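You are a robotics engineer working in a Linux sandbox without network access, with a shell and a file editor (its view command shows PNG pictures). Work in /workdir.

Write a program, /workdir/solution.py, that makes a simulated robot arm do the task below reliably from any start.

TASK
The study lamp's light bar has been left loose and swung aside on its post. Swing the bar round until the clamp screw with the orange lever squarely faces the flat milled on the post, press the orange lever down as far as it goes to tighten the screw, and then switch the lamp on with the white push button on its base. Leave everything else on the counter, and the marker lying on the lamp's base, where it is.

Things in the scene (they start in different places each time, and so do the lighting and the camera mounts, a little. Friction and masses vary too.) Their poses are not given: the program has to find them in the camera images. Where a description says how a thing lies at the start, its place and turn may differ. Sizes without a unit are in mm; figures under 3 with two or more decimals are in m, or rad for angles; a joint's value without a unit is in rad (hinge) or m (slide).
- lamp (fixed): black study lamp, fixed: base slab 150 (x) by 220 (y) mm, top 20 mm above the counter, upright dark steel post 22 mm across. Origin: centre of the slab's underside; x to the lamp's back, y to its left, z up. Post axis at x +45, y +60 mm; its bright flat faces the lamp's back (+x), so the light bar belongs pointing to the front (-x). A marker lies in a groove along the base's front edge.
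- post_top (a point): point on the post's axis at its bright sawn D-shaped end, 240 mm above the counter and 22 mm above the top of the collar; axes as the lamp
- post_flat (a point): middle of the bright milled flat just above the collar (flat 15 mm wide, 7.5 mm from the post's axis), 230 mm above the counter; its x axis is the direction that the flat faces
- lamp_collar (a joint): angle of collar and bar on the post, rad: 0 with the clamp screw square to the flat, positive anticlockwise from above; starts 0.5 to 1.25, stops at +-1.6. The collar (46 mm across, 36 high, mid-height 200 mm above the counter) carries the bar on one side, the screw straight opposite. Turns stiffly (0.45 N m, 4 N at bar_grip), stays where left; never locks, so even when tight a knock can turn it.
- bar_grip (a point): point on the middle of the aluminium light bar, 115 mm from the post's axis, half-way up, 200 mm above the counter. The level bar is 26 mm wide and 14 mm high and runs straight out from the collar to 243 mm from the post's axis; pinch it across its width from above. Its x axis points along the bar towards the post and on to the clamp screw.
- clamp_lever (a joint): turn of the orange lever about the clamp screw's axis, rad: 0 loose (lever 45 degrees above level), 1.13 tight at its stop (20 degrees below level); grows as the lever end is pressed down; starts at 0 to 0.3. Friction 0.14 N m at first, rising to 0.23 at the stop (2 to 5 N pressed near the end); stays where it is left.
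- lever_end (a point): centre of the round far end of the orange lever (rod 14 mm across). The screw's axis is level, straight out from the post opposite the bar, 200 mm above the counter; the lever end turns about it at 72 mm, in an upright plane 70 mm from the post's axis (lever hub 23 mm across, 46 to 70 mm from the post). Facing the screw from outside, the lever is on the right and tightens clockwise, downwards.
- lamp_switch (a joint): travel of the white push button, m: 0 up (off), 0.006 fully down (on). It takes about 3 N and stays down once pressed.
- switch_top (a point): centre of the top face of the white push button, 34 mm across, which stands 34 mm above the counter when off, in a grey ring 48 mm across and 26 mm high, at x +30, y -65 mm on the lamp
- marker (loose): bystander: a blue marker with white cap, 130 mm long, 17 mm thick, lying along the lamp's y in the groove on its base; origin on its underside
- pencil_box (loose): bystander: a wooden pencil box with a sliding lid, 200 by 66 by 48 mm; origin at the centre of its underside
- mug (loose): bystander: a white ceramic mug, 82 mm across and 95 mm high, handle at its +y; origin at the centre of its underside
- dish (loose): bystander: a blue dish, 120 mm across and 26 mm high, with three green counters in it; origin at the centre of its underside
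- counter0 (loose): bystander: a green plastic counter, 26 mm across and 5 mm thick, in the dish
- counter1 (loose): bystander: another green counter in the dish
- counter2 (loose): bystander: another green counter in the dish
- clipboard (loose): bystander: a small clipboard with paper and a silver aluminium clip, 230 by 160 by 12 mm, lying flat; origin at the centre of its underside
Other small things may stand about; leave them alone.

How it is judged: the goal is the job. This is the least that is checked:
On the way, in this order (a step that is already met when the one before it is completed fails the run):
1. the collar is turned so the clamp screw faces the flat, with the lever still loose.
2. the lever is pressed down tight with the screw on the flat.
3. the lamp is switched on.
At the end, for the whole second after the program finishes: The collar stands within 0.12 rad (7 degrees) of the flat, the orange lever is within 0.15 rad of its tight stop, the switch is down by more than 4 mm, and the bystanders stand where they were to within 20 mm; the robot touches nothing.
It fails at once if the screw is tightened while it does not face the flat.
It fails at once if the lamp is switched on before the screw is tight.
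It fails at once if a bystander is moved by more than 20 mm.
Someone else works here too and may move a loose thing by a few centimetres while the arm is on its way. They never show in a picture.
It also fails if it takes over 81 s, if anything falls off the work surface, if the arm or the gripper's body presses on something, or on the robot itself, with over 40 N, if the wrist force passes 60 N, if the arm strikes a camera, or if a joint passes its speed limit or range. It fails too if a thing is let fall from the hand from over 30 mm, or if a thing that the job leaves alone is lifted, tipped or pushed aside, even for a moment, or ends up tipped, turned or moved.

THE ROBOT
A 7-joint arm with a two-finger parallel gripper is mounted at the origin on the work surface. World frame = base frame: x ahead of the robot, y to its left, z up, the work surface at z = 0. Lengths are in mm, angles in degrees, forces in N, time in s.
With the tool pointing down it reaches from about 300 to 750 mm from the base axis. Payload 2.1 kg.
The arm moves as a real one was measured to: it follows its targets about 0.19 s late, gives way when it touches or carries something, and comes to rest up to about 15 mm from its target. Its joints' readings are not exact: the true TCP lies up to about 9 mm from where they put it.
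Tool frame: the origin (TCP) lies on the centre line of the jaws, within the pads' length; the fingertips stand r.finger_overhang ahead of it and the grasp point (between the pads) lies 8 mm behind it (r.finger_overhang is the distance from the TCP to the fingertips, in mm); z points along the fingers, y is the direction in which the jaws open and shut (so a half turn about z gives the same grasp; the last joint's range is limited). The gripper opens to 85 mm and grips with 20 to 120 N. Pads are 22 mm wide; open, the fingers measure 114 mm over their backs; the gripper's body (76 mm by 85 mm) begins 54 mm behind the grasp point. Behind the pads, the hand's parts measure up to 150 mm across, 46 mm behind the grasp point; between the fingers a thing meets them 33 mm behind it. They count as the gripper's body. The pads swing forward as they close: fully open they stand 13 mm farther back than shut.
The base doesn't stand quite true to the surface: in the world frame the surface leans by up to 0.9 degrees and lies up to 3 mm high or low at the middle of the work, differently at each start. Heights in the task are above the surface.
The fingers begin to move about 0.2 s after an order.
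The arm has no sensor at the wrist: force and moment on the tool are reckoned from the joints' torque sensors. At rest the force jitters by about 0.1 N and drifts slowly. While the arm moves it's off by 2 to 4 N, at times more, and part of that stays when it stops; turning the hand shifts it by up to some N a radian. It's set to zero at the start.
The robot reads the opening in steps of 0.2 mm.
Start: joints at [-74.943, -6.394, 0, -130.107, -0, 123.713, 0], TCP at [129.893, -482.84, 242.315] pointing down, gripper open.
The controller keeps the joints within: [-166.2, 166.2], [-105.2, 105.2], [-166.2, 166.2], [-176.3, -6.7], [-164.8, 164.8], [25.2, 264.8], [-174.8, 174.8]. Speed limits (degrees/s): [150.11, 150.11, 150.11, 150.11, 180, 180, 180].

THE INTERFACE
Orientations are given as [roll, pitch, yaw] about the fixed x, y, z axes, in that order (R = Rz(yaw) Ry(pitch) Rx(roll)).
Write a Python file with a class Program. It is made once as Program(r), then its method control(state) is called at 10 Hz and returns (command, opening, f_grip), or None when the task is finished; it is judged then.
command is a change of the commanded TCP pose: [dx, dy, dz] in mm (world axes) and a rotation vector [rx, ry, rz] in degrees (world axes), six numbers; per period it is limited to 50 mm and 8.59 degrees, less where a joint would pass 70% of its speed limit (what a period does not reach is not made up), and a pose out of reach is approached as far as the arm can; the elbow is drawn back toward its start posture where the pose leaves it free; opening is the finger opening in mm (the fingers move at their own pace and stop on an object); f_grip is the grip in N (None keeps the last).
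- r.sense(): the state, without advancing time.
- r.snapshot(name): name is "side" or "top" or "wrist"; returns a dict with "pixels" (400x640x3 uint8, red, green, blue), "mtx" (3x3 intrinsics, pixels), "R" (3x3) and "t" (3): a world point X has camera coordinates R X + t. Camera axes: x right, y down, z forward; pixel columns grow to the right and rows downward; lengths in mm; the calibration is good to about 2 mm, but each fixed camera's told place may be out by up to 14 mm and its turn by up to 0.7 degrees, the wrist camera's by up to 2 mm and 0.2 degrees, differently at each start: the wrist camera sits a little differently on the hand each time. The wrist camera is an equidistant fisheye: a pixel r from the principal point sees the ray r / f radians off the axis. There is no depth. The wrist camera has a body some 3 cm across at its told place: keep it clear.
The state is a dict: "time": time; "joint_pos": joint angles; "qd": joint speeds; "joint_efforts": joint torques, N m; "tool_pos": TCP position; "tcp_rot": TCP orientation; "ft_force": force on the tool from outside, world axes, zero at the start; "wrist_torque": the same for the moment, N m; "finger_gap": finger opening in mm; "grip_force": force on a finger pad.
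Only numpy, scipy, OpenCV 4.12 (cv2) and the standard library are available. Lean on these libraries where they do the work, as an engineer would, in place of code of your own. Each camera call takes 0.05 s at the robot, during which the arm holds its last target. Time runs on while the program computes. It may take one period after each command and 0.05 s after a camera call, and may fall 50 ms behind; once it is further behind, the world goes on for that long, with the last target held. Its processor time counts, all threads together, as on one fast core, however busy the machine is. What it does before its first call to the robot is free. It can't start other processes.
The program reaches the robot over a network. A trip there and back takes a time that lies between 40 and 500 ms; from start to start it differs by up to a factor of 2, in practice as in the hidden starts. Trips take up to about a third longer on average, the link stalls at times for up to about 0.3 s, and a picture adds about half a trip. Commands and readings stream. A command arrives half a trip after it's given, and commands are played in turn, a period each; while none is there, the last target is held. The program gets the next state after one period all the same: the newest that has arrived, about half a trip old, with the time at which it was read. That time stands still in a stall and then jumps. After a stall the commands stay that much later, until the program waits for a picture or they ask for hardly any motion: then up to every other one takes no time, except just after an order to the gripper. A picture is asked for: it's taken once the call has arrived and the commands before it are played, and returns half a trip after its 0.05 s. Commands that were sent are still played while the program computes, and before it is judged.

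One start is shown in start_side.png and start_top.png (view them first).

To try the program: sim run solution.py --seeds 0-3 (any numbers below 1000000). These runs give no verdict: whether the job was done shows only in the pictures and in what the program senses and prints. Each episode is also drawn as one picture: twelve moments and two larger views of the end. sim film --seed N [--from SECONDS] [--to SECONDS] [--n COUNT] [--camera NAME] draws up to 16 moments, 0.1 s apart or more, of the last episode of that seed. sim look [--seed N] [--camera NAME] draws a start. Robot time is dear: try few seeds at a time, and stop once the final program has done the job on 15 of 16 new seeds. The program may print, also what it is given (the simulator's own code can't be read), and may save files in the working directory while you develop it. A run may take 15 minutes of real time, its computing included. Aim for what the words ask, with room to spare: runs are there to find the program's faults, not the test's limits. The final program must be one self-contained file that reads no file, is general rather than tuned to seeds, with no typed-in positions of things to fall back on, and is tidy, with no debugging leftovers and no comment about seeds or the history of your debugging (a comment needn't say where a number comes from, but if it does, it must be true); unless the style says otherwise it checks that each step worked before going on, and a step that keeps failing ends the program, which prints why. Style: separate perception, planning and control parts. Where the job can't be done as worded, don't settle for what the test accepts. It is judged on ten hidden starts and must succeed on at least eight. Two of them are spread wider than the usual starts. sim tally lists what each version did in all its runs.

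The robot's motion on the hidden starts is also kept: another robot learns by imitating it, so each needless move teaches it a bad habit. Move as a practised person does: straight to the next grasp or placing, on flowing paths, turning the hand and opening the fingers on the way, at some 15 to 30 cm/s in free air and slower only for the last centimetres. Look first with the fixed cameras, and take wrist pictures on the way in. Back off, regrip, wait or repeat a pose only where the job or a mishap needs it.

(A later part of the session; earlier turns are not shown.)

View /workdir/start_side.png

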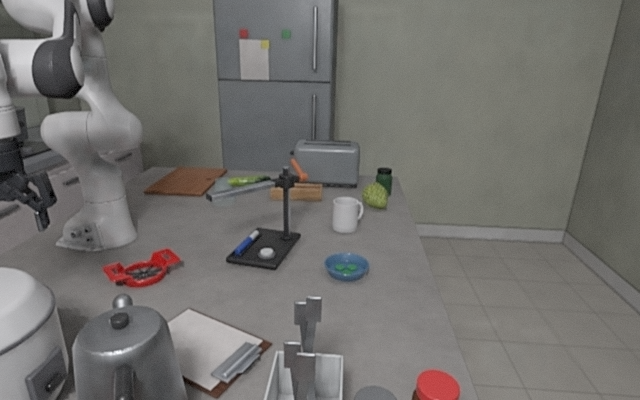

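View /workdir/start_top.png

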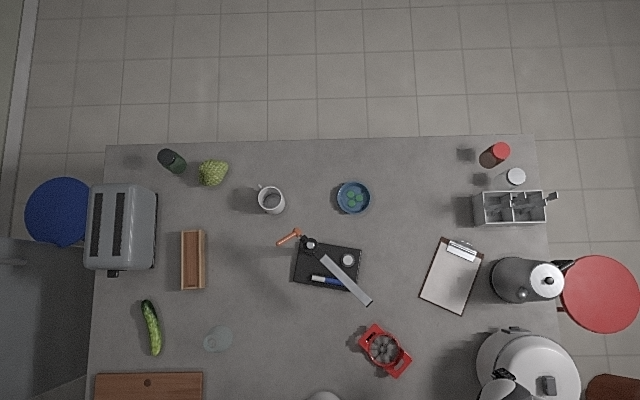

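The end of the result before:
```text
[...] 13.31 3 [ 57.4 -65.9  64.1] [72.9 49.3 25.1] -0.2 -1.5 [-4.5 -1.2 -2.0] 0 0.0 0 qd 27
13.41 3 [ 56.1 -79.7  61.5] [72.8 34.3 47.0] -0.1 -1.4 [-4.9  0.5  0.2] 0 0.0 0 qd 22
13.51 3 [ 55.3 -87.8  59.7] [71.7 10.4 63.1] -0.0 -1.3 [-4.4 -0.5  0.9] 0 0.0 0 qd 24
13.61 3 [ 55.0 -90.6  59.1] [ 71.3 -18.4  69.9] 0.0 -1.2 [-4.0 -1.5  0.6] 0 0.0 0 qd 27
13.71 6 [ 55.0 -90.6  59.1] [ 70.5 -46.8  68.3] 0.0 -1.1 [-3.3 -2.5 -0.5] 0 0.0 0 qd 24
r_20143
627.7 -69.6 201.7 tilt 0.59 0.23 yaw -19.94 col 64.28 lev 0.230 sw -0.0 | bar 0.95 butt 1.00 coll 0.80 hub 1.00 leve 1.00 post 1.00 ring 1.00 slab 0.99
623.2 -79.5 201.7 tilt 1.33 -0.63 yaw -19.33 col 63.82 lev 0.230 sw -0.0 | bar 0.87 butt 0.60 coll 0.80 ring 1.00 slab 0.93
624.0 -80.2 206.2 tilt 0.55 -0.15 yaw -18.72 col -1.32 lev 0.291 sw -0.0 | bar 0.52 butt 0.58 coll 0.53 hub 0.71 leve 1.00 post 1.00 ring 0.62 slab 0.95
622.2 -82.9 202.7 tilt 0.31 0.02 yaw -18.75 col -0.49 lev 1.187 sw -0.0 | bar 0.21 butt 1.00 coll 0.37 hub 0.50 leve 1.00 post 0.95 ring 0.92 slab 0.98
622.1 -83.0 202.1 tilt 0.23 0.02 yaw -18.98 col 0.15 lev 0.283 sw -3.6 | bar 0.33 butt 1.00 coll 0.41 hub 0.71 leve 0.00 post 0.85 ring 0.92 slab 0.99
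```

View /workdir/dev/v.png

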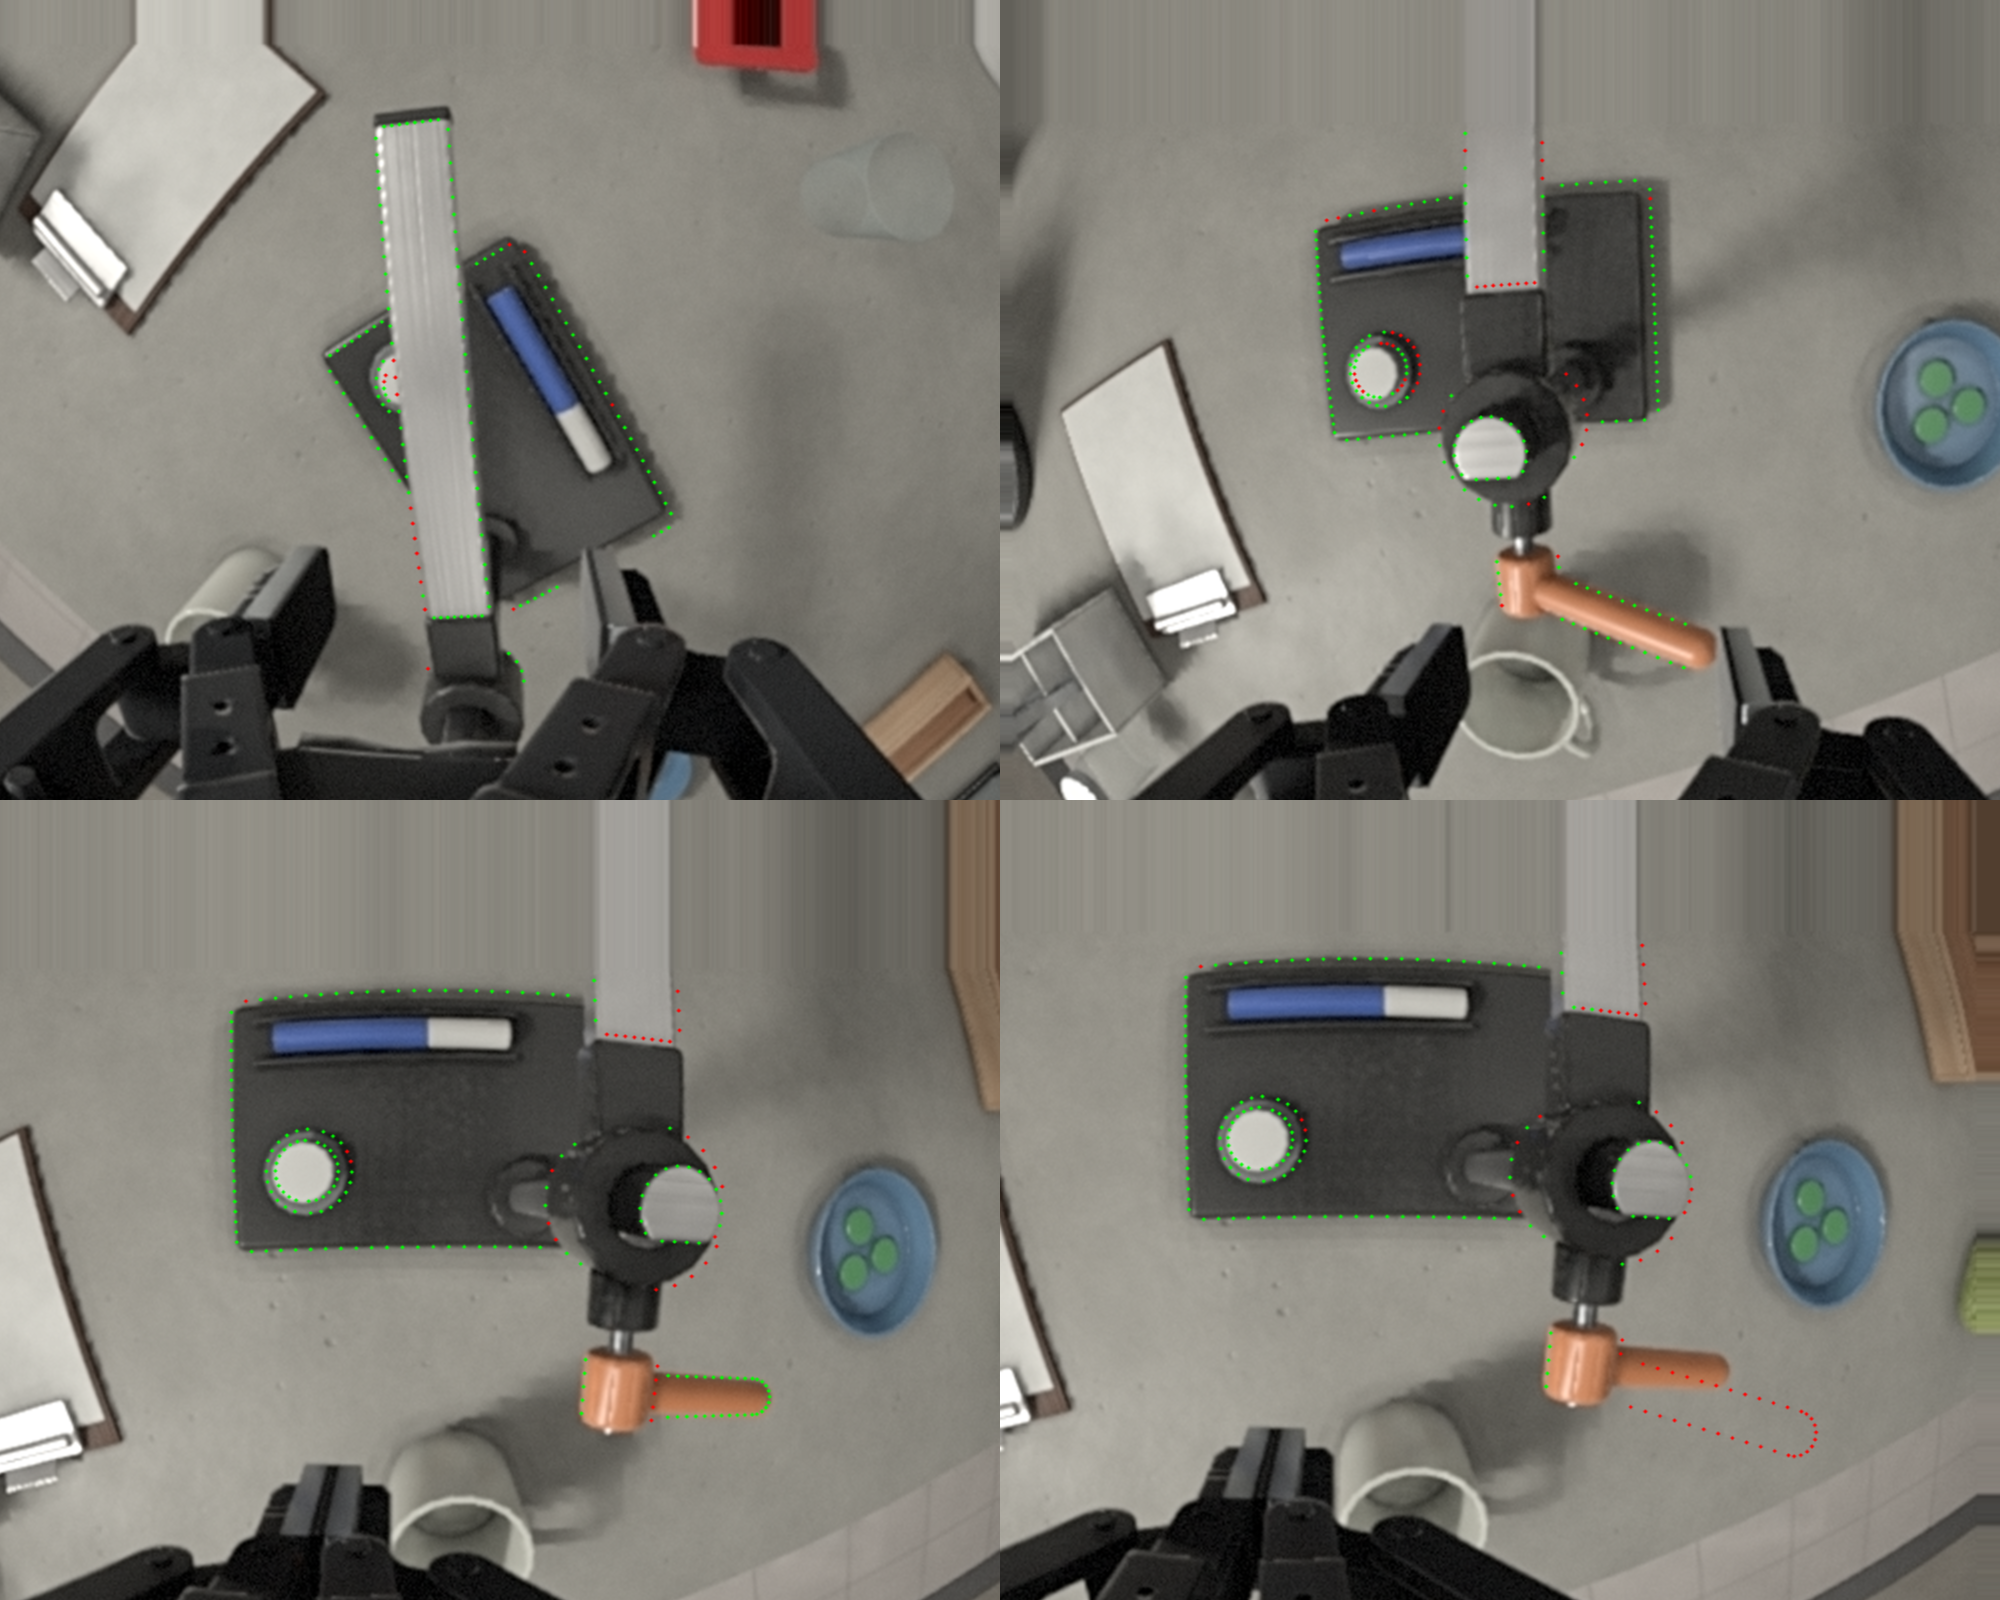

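```bash
cd /workdir; python3 - <<'E'
s=open('solution.py').read()
s=s.replace("bright = 2.0 * np.sqrt(total / np.median(total[::8, ::8]))","bright = total / np.median(total[::8, ::8])")
s=s.replace("MIN_EDGE_SLOPE = 0.025","MIN_EDGE_SLOPE = 0.02").replace("np.median(dark)) / 0.45","np.median(dark)) / 0.4")
open('solution.py','w').write(s)
E
cat > dev/calib.py <<'E'
import sys,pickle,glob,time; sys.path[:0]=['dev','.']
import solution as M; from viz import *
from scipy.optimize import least_squares
A=pickle.load(open(glob.glob('dev/data/p1_*')[0],'rb'))['shots']; B=pickle.load(open('dev/data/r_20143.pkl','rb'))['shots']
sh=[A[2],A[3],A[4],A[5],A[6],B[1],B[2],B[3],B[4]]; ci=[0]*6+[1,2,2]; li=[0]*7+[1,1]
V=[M.View(s,s['state']['finger_gap']) for s in sh]
names=['BAR_ROOT','BAR_TIP','BAR_HALF_WIDTH','POST_RADIUS','COLLAR_RADIUS','ROD_RADIUS','HUB_RADIUS','BUTTON_RADIUS','RING_RADIUS']
x0=np.r_[623,-81,199,0,0,-.332,1.11,-.01,-.01,.28,1.13,[getattr(M,n) for n in names],60,np.zeros(5*len(V))]; x0[11]=48.5
def lamps(x):
    for n,v in zip(names,x[11:20]): setattr(M,n,v)
    M.ROD_ROOT[0]=x[20]; D=x[21:].reshape(-1,5)*[1.5,1.5,.7,.002,.002]
    return [M.Lamp(*(x[:5]+D[i]),x[5],x[6+ci[i]],x[9+li[i]],0) for i in range(len(V))]
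hid=M.hidden_by_lamp; shows=M.View.shows
def full(v,l):
    M.hidden_by_lamp=lambda l,e,p,q:np.zeros(len(p),bool); M.View.shows=lambda s,p:np.ones(len(p),bool)
    r=M.visible_outline(v,l); M.hidden_by_lamp=hid; M.View.shows=shows; return r
x=x0
for reach in(6,4,2.5,2):
    T=[]
    for v,l in zip(V,lamps(x)):
        o,p,n=full(v,l); off,f=M.match_edges(v,o,p,n,reach)
        f&=v.shows(p)&~hid(l,v.eye,l.to_world(o.frame,o.point),o.part); f[24:72]=False
        if reach>2.5: f&=o.part!='ring'
        T.append((p+off[:,None]*n,n*f[:,None]/max(.7,reach/4)))
    def res(x):
        r=np.concatenate([((full(v,l)[1]-t)*n).sum(1) for v,l,(t,n) in zip(V,lamps(x),T)])
        return np.r_[np.sign(r)*np.sqrt(np.log1p(r*r)),2*x[21:]]
    x=least_squares(res,x,x_scale='jac',max_nfev=10).x
    print(x[:11],dict(zip(names+['root'],x[11:21].round(2).tolist())))
print(x[21:].reshape(-1,5)*[1.5,1.5,.7,.11,.11])
L=lamps(x); cv2.imwrite('dev/v.png',tile([draw(M,sh[i],V[i],L[i],2.5,(900,850)) for i in(1,4,6,7)],2))
E
OPENBLAS_NUM_THREADS=1 python3 dev/calib.py
```

View /workdir/dev/v.png

```text
[622.797 -81.425 200.776   0.     -0.     -0.337   1.112  -0.006  -0.003   0.272   1.163] {'BAR_ROOT': 48.99, 'BAR_TIP': 236.97, 'BAR_HALF_WIDTH': 12.26, 'POST_RADIUS': 10.72, 'COLLAR_RADIUS': 21.73, 'ROD_RADIUS': 6.51, 'HUB_RADIUS': 10.3, 'BUTTON_RADIUS': 17.13, 'RING_RADIUS': 24.0, 'root': 59.07}
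[622.672 -81.373 201.028   0.001  -0.001  -0.336   1.113  -0.009  -0.003   0.267   1.159] {'BAR_ROOT': 48.95, 'BAR_TIP': 236.78, 'BAR_HALF_WIDTH': 12.2, 'POST_RADIUS': 10.83, 'COLLAR_RADIUS': 21.65, 'ROD_RADIUS': 6.57, 'HUB_RADIUS': 10.31, 'BUTTON_RADIUS': 17.2, 'RING_RADIUS': 24.0, 'root': 58.88}
[622.704 -81.332 200.995   0.     -0.001  -0.335   1.112  -0.009  -0.003   0.273   1.153] {'BAR_ROOT': 48.99, 'BAR_TIP': 236.78, 'BAR_HALF_WIDTH': 12.18, 'POST_RADIUS': 10.88, 'COLLAR_RADIUS': 21.68, 'ROD_RADIUS': 6.48, 'HUB_RADIUS': 10.3, 'BUTTON_RADIUS': 17.48, 'RING_RADIUS': 24.12, 'root': 59.08}
[622.7   -81.323 201.037   0.     -0.001  -0.335   1.112  -0.009  -0.004   0.274   1.151] {'BAR_ROOT': 49.03, 'BAR_TIP': 236.69, 'BAR_HALF_WIDTH': 12.18, 'POST_RADIUS': 10.9, 'COLLAR_RADIUS': 21.67, 'ROD_RADIUS': 6.45, 'HUB_RADIUS': 10.28, 'BUTTON_RADIUS': 17.69, 'RING_RADIUS': 24.46, 'root': 59.0}
[[-2.045  1.728 -0.264  0.023  0.029]
 [-0.909  1.308 -0.11  -0.035  0.031]
 [-1.283  2.218 -0.029  0.004  0.015]
 [ 1.854 -1.063  0.641  0.039  0.058]
 [ 2.658 -1.19   0.79  -0.031 -0.022]
 [-1.     1.342  0.035 -0.038  0.02 ]
 [ 1.781 -1.072  0.199  0.006 -0.078]
 [-0.442 -1.51  -0.57   0.018 -0.034]
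 [-0.616 -1.761 -0.693  0.014 -0.019]]
/workdir/solution.py:182: RuntimeWarning: invalid value encountered in arccos
  corner = np.arccos(POST_FLAT / POST_RADIUS) + 0.2
```

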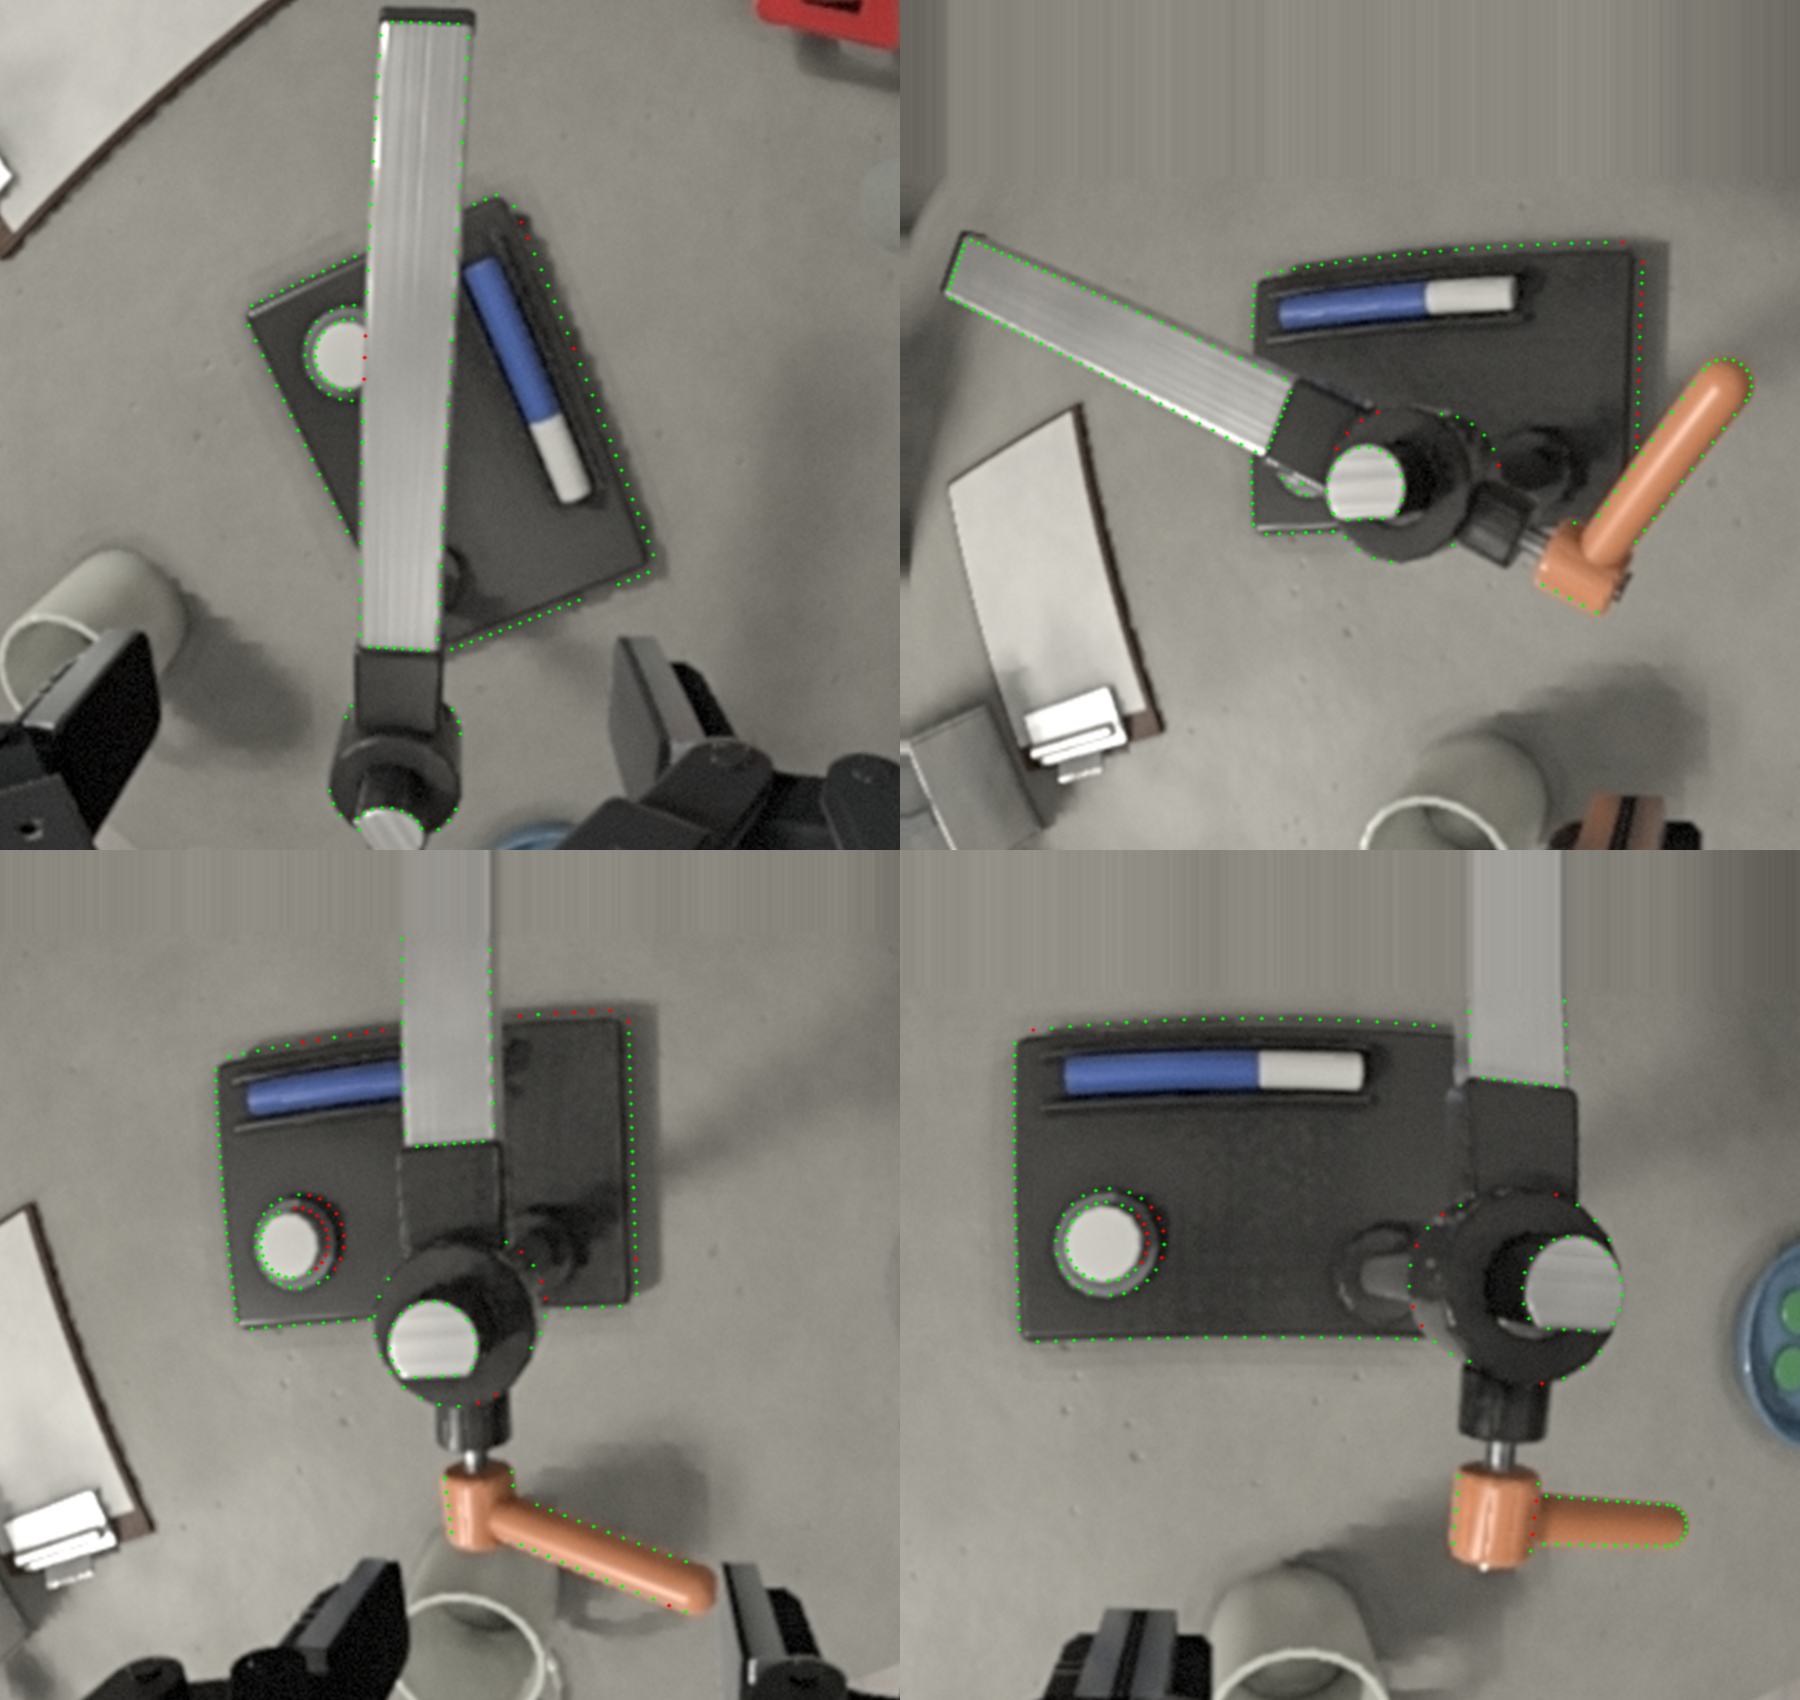

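```bash
cd /workdir; cat > dev/ed.py <<'E'
s=open('/workdir/solution.py').read()
def rep(a,b):
    global s
    assert s.count(a)==1,a
    s=s.replace(a,b)
def between(a,b,new):
    global s
    i=s.index(a); j=s.index(b,i) if b else len(s)
    s=s[:i]+new+s[j:]
def save(): open('/workdir/solution.py','w').write(s)
E
PYTHONPATH=dev python3 - <<'E'
from ed import *
rep("BAR_ROOT, BAR_TIP = 50.0, 239.0","BAR_ROOT, BAR_TIP = 49.0, 238.0")
rep("np.array([60.0, 0.0, 0.0])","np.array([59.0, 0.0, 0.0])")
rep("RING_TOP, RING_RADIUS, RING_HEIGHT = np.array([-15.0, -125.0, -174.0]), 24.0, 6.0\n",
    "RING_TOP, RING_RADIUS = np.array([-15.0, -125.0, -174.0]), 24.0\nBEVEL = 0.8  # rounded edges show about this far inside a part's nominal size\n")
rep("""middle = SLAB_TOP + out - wall_seen""","""middle = SLAB_TOP + out - BEVEL * unit(out) - wall_seen""")
rep('''edge("slab", BASE, DARK, 1.0,''','''edge("slab", BASE, DARK, 1.7,''')
between("def drum_edges","def rod_edges",'''def collar_edges(eye):
    """The far half of the collar's upper rim and the near half of its lower one."""
    away = unit(-eye * [1.0, 1.0, 0.0])
    top = COLLAR_HALF_HEIGHT * Z
    rim = top + (COLLAR_RADIUS - BEVEL) * arc(away, np.cross(Z, away), -1.4, 1.4, 12)
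    yield edge("collar", BASE, DARK, 1.0, rim, top)
    yield edge("collar", BASE, DARK, 2.0, -rim, -top)


def switch_edges():
    circle = arc(X, Y, 0.13, 6.15, 24)
    yield edge("button", BUTTON, BRIGHT, 0.5, BUTTON_TOP + BUTTON_RADIUS * circle, BUTTON_TOP)
    yield edge("ring", BASE, BRIGHT, 0.8, RING_TOP + (RING_RADIUS - BEVEL) * circle, RING_TOP)


''')
rep("spine + BAR_HALF_WIDTH * out","spine + (BAR_HALF_WIDTH - BEVEL) * out")
between("    collar_top = COLLAR_HALF","    outline = Outline(*map",'''    rod_start = ROD_ROOT + 0.25 * (ROD_END - ROD_ROOT)
    edges = [*slab_edges(eyes[BASE]), *collar_edges(eyes[BASE]),
             *bar_edges(), *post_edges(), *switch_edges(),
             *rod_edges("hub", (HUB_NEAR + 3.0) * X, (HUB_FAR - 3.0) * X, HUB_RADIUS - BEVEL,
                        eyes[LEVER], 5, round_end=False),
             *rod_edges("lever", rod_start, ROD_END, ROD_RADIUS, eyes[LEVER], 12, round_end=True)]
''')
between("def locate_from_wrist","def confirmed",'''def fit_close_up(view, lamp, spread):
    """Fit a wrist picture. The slab's shadow can capture the fit; a search of tilts frees it."""
    rough = fit_lamp(view, lamp, spread, (9.0, 4.0)).lamp
    tilts = np.linspace(-0.03, 0.03, 11)
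    start = best_candidate(view, rough, [rough._replace(tilt_x=a, tilt_y=b)
                                         for a in tilts for b in tilts], 1.5)
    return fit_lamp(view, lamp, spread, (3.0, 2.0), start)


def locate_from_wrist(view, lamp):
    """Find the lamp in a wrist picture, when its place is only known to a few centimetres."""
    lamp = lamp._replace(tilt_x=0.0, tilt_y=0.0)
    shifts = np.arange(-40.0, 41.0, 5.0)
    candidates = [lamp._replace(x=lamp.x + dx, y=lamp.y + dy) for dx in shifts for dy in shifts]
    spread = Lamp(x=8.0, y=8.0, z=6.0, tilt_x=0.01, tilt_y=0.01, yaw=0.03,
                  collar=0.08, lever=0.05, switch=0.01)
    return fit_close_up(view, best_candidate(view, lamp, candidates, 5.0), spread)


def track_from_wrist(view, lamp, moved):
    """Update a well-known lamp after the named joint has been moved."""
    spread = Lamp(x=3.0, y=3.0, z=1.0, tilt_x=0.008, tilt_y=0.008, yaw=0.015,
                  collar=0.05, lever=0.1, switch=0.01)
    if moved == "switch":
        lamp, spread = lamp._replace(switch=BUTTON_TRAVEL / 2.0), spread._replace(switch=6.0)
    else:
        values = {"collar": lamp.collar + np.linspace(-0.5, 0.5, 51),
                  "lever": np.linspace(0.0, LEVER_STOP, 30)}[moved]
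        lamp = best_candidate(view, lamp, [lamp._replace(**{moved: v}) for v in values], 4.0)
    return fit_close_up(view, lamp, spread)


''')
between("def fit_lamp","    def residuals",'''def fit_lamp(view, expected, spread, reaches, start=None):
    """Refine a lamp, known to within the spread, on edges sought ever closer to its outline."""
    lamp = expected if start is None else start
    prior, spread = np.array(expected), np.array(spread)
    change = (np.array(lamp) - prior) / spread

''')
rep("Lamp(x=8.0, y=8.0, z=5.0, tilt_x=0.01","Lamp(x=8.0, y=8.0, z=2.0, tilt_x=0.01")
rep("[55.0, 35.0, HOVER_HEIGHT + 5.0]","[68.0, 35.0, HOVER_HEIGHT + 5.0]")
rep("""BUTTON_TOP + [15.0, 0.0, 100.0])
        return timed((curve(start, raised(start, 50.0), clear)""","""BUTTON_TOP + [12.0, 0.0, 80.0])
        return timed((curve(start, raised(start, 50.0), clear)""")
rep("SWING_LEAD = 0.04","SWING_LEAD = 0.03")
rep("LEVER_FORCE, BUTTON_FORCE = 9.0, 6.0","LEVER_FORCE, BUTTON_FORCE = 10.0, 6.0")
rep("self.lamp, 4.0), LEVER","self.lamp, 14.0), LEVER")
rep("self.lamp, 0.0), BUTTON","self.lamp, 6.0), BUTTON")
save()
E
export OPENBLAS_NUM_THREADS=1; sed -i "s/import a_percep as M/sys.path.insert(0,'.'); import solution as M/" dev/t1.py; python3 dev/t1.py; python3 dev/replay.py r_20143
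```

```text
627.8 -70.5 200.9 tilt 0.57 0.03 yaw -19.82 col 64.00 lev 0.241 sw -0.0 | bar 0.95 butt 1.00 coll 0.85 hub 1.00 leve 1.00 post 1.00 ring 1.00 slab 0.94 0.17351612099999997
2 622.4 -79.2 195.9 tilt -0.40 -0.16 yaw -19.24 col 63.77 lev 0.241 sw -0.0 | bar 1.00 slab 1.00 0.07707499200000001
3 622.9 -79.4 198.8 tilt -0.52 0.07 yaw -18.93 col 63.37 lev 0.241 sw -0.0 | bar 0.96 butt 1.00 coll 1.00 post 1.00 ring 1.00 slab 0.97 0.08494866499999998
4 622.7 -78.0 197.9 tilt -0.62 0.06 yaw -18.93 col 63.45 lev 0.241 sw 0.0 | bar 1.00 butt 1.00 coll 1.00 ring 1.00 slab 1.00 0.086589417
5 624.9 -82.8 201.3 tilt -0.21 -0.15 yaw -18.98 col 63.41 lev 0.270 sw -0.0 | bar 1.00 butt 1.00 coll 0.88 leve 1.00 ring 1.00 slab 0.94 0.07684628599999999
6 625.1 -83.3 200.8 tilt -0.67 -0.45 yaw -19.20 col 63.65 lev 0.258 sw -0.0 | bar 1.00 butt 1.00 coll 0.71 hub 1.00 leve 1.00 post 1.00 ring 1.00 slab 1.00 0.08083469099999996
0 628.1 -70.7 200.9 tilt 0.52 0.02 yaw -20.11 col 64.17 lev 0.250 sw -0.0 | bar 0.95 butt 1.00 coll 0.80 hub 1.00 leve 1.00 post 1.00 ring 1.00 slab 0.88
1 583.3 208.8 198.1 tilt 0.81 0.61 yaw 30.11 col 42.44 lev 0.132 sw -0.0 | bar 1.00 butt 1.00 coll 0.89 hub 1.00 leve 1.00 post 1.00 ring 0.92 slab 1.00
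2 612.9 67.0 198.2 tilt 1.72 -0.22 yaw -9.92 col 55.25 lev 0.184 sw -0.0 | bar 1.00 butt 1.00 coll 0.83 hub 1.00 leve 1.00 post 1.00 ring 1.00 slab 1.00
3 598.2 23.0 198.6 tilt 0.22 -0.86 yaw 21.64 col 32.34 lev 0.148 sw -0.0 | bar 1.00 butt 1.00 coll 0.89 hub 1.00 leve 1.00 post 1.00 ring 0.92 slab 1.00
4 670.5 54.1 198.9 tilt 0.33 0.46 yaw -26.04 col 54.56 lev 0.103 sw -0.0 | bar 0.99 butt 1.00 coll 0.72 hub 1.00 leve 1.00 post 1.00 ring 1.00 slab 0.97
5 608.2 145.1 199.4 tilt 1.22 -0.10 yaw -13.17 col 31.30 lev 0.154 sw -0.0 | bar 1.00 butt 1.00 coll 1.00 hub 1.00 leve 1.00 post 1.00 ring 1.00 slab 1.00
6 551.9 83.6 199.1 tilt 0.53 -0.46 yaw -16.26 col 71.40 lev 0.179 sw -0.0 | bar 1.00 butt 1.00 coll 0.84 hub 1.00 leve 1.00 post 1.00 ring 1.00 slab 1.00
7 547.3 182.8 199.9 tilt -0.22 0.58 yaw -1.64 col 42.16 lev 0.237 sw 0.0 | bar 1.00 butt 1.00 coll 0.78 hub 1.00 leve 1.00 post 1.00 ring 1.00 slab 1.00
8 645.6 195.8 199.4 tilt 1.54 -0.23 yaw 35.93 col 65.22 lev 0.137 sw -0.0 | bar 0.99 butt 1.00 coll 0.75 hub 1.00 leve 1.00 post 1.00 ring 1.00 slab 1.00
9 644.8 -97.7 199.5 tilt 0.66 0.11 yaw 21.93 col 60.24 lev 0.159 sw -0.0 | bar 0.97 butt 1.00 coll 0.95 hub 1.00 leve 1.00 post 1.00 ring 1.00 slab 0.96
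10 630.8 -41.4 198.9 tilt 1.02 -0.90 yaw -13.63 col 50.21 lev 0.148 sw -0.0 | bar 1.00 butt 1.00 coll 0.79 hub 1.00 leve 0.85 post 1.00 ring 0.92 slab 0.99
11 554.4 115.3 198.1 tilt 0.34 -0.10 yaw 0.90 col 35.82 lev 0.214 sw -0.0 | bar 0.97 butt 1.00 coll 0.95 hub 1.00 leve 1.00 post 1.00 ring 1.00 slab 1.00
12 541.3 32.7 198.2 tilt 1.31 -0.54 yaw -10.88 col 44.48 lev 0.077 sw 0.0 | bar 1.00 butt 1.00 coll 1.00 hub 1.00 leve 1.00 post 1.00 ring 1.00 slab 0.99
13 517.1 236.7 198.8 tilt 0.49 -0.56 yaw 26.41 col 59.11 lev 0.200 sw 0.0 | bar 0.99 butt 1.00 coll 0.84 hub 1.00 leve 1.00 post 1.00 ring 1.00 slab 1.00
14 553.0 -73.4 198.6 tilt 0.97 -1.22 yaw -11.67 col 55.81 lev 0.153 sw -0.0 | bar 1.00 butt 1.00 coll 0.80 hub 1.00 leve 1.00 post 1.00 ring 1.00 slab 0.96
15 606.2 51.7 198.6 tilt 0.72 -0.29 yaw -3.81 col 53.35 lev 0.096 sw 0.0 | bar 1.00 butt 1.00 coll 0.74 hub 1.00 leve 1.00 post 1.00 ring 1.00 slab 1.00
16 612.3 -115.2 198.8 tilt -0.58 0.27 yaw 3.02 col 55.18 lev 0.049 sw -0.0 | bar 0.99 butt 1.00 coll 0.81 hub 1.00 leve 1.00 post 1.00 ring 1.00 slab 1.00
17 656.8 -71.7 199.9 tilt 0.78 -0.89 yaw -22.43 col 37.49 lev 0.108 sw -0.0 | bar 1.00 butt 1.00 coll 0.89 hub 1.00 leve 1.00 post 1.00 ring 0.92 slab 0.94
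18 673.6 76.0 198.6 tilt 0.08 -0.85 yaw -26.62 col 69.39 lev 0.208 sw -0.0 | bar 0.99 butt 1.00 coll 0.89 hub 1.00 leve 1.00 post 1.00 ring 1.00 slab 1.00
19 612.5 71.7 199.2 tilt 0.89 -0.64 yaw -39.60 col 42.36 lev 0.174 sw -0.0 | bar 0.97 butt 1.00 coll 0.95 hub 1.00 leve 1.00 post 1.00 ring 1.00 slab 0.97
20 591.2 -15.4 200.4 tilt 0.06 0.00 yaw 5.57 col 48.93 lev 0.150 sw -0.0 | bar 0.87 butt 1.00 coll 0.70 hub 0.50 leve 0.00 post 0.55 ring 0.62 slab 0.98
21 582.3 118.9 200.0 tilt 1.48 -0.22 yaw -19.28 col 56.75 lev 0.249 sw -0.0 | bar 1.00 butt 1.00 coll 0.79 hub 1.00 leve 1.00 post 1.00 ring 0.96 slab 0.97
22 609.4 89.6 201.1 tilt -0.42 0.41 yaw 23.62 col 48.82 lev 0.260 sw -0.0 | bar 1.00 butt 1.00 coll 0.79 hub 1.00 leve 1.00 post 1.00 ring 0.96 slab 0.98
23 658.9 -40.3 198.1 tilt 1.40 -0.95 yaw -3.70 col 56.13 lev 0.215 sw -0.0 | bar 1.00 butt 1.00 coll 0.90 hub 1.00 leve 1.00 post 1.00 ring 1.00 slab 1.00
r_20143
627.8 -70.5 200.9 tilt 0.57 0.03 yaw -19.82 col 64.00 lev 0.241 sw -0.0 | bar 0.95 butt 1.00 coll 0.85 hub 1.00 leve 1.00 post 1.00 ring 1.00 slab 0.94
622.7 -79.3 198.9 tilt -0.55 0.05 yaw -19.00 col 63.51 lev 0.230 sw -0.0 | bar 0.96 butt 1.00 coll 1.00 ring 1.00 slab 0.98
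624.5 -82.6 201.4 tilt -0.43 -0.32 yaw -19.08 col -0.61 lev 0.257 sw -0.0 | bar 1.00 butt 1.00 coll 0.74 hub 1.00 leve 1.00 post 1.00 ring 1.00 slab 1.00
622.3 -84.0 204.1 tilt 0.31 0.03 yaw -18.63 col -0.19 lev 1.198 sw -0.0 | bar 1.00 butt 1.00 coll 0.59 hub 0.70 leve 0.97 post 1.00 ring 1.00 slab 1.00
622.6 -84.9 205.3 tilt 0.50 0.09 yaw -18.81 col 0.12 lev 0.292 sw 0.7 | bar 1.00 butt 1.00 coll 0.56 hub 0.71 leve 0.00 post 0.55 ring 1.00 slab 0.99
```

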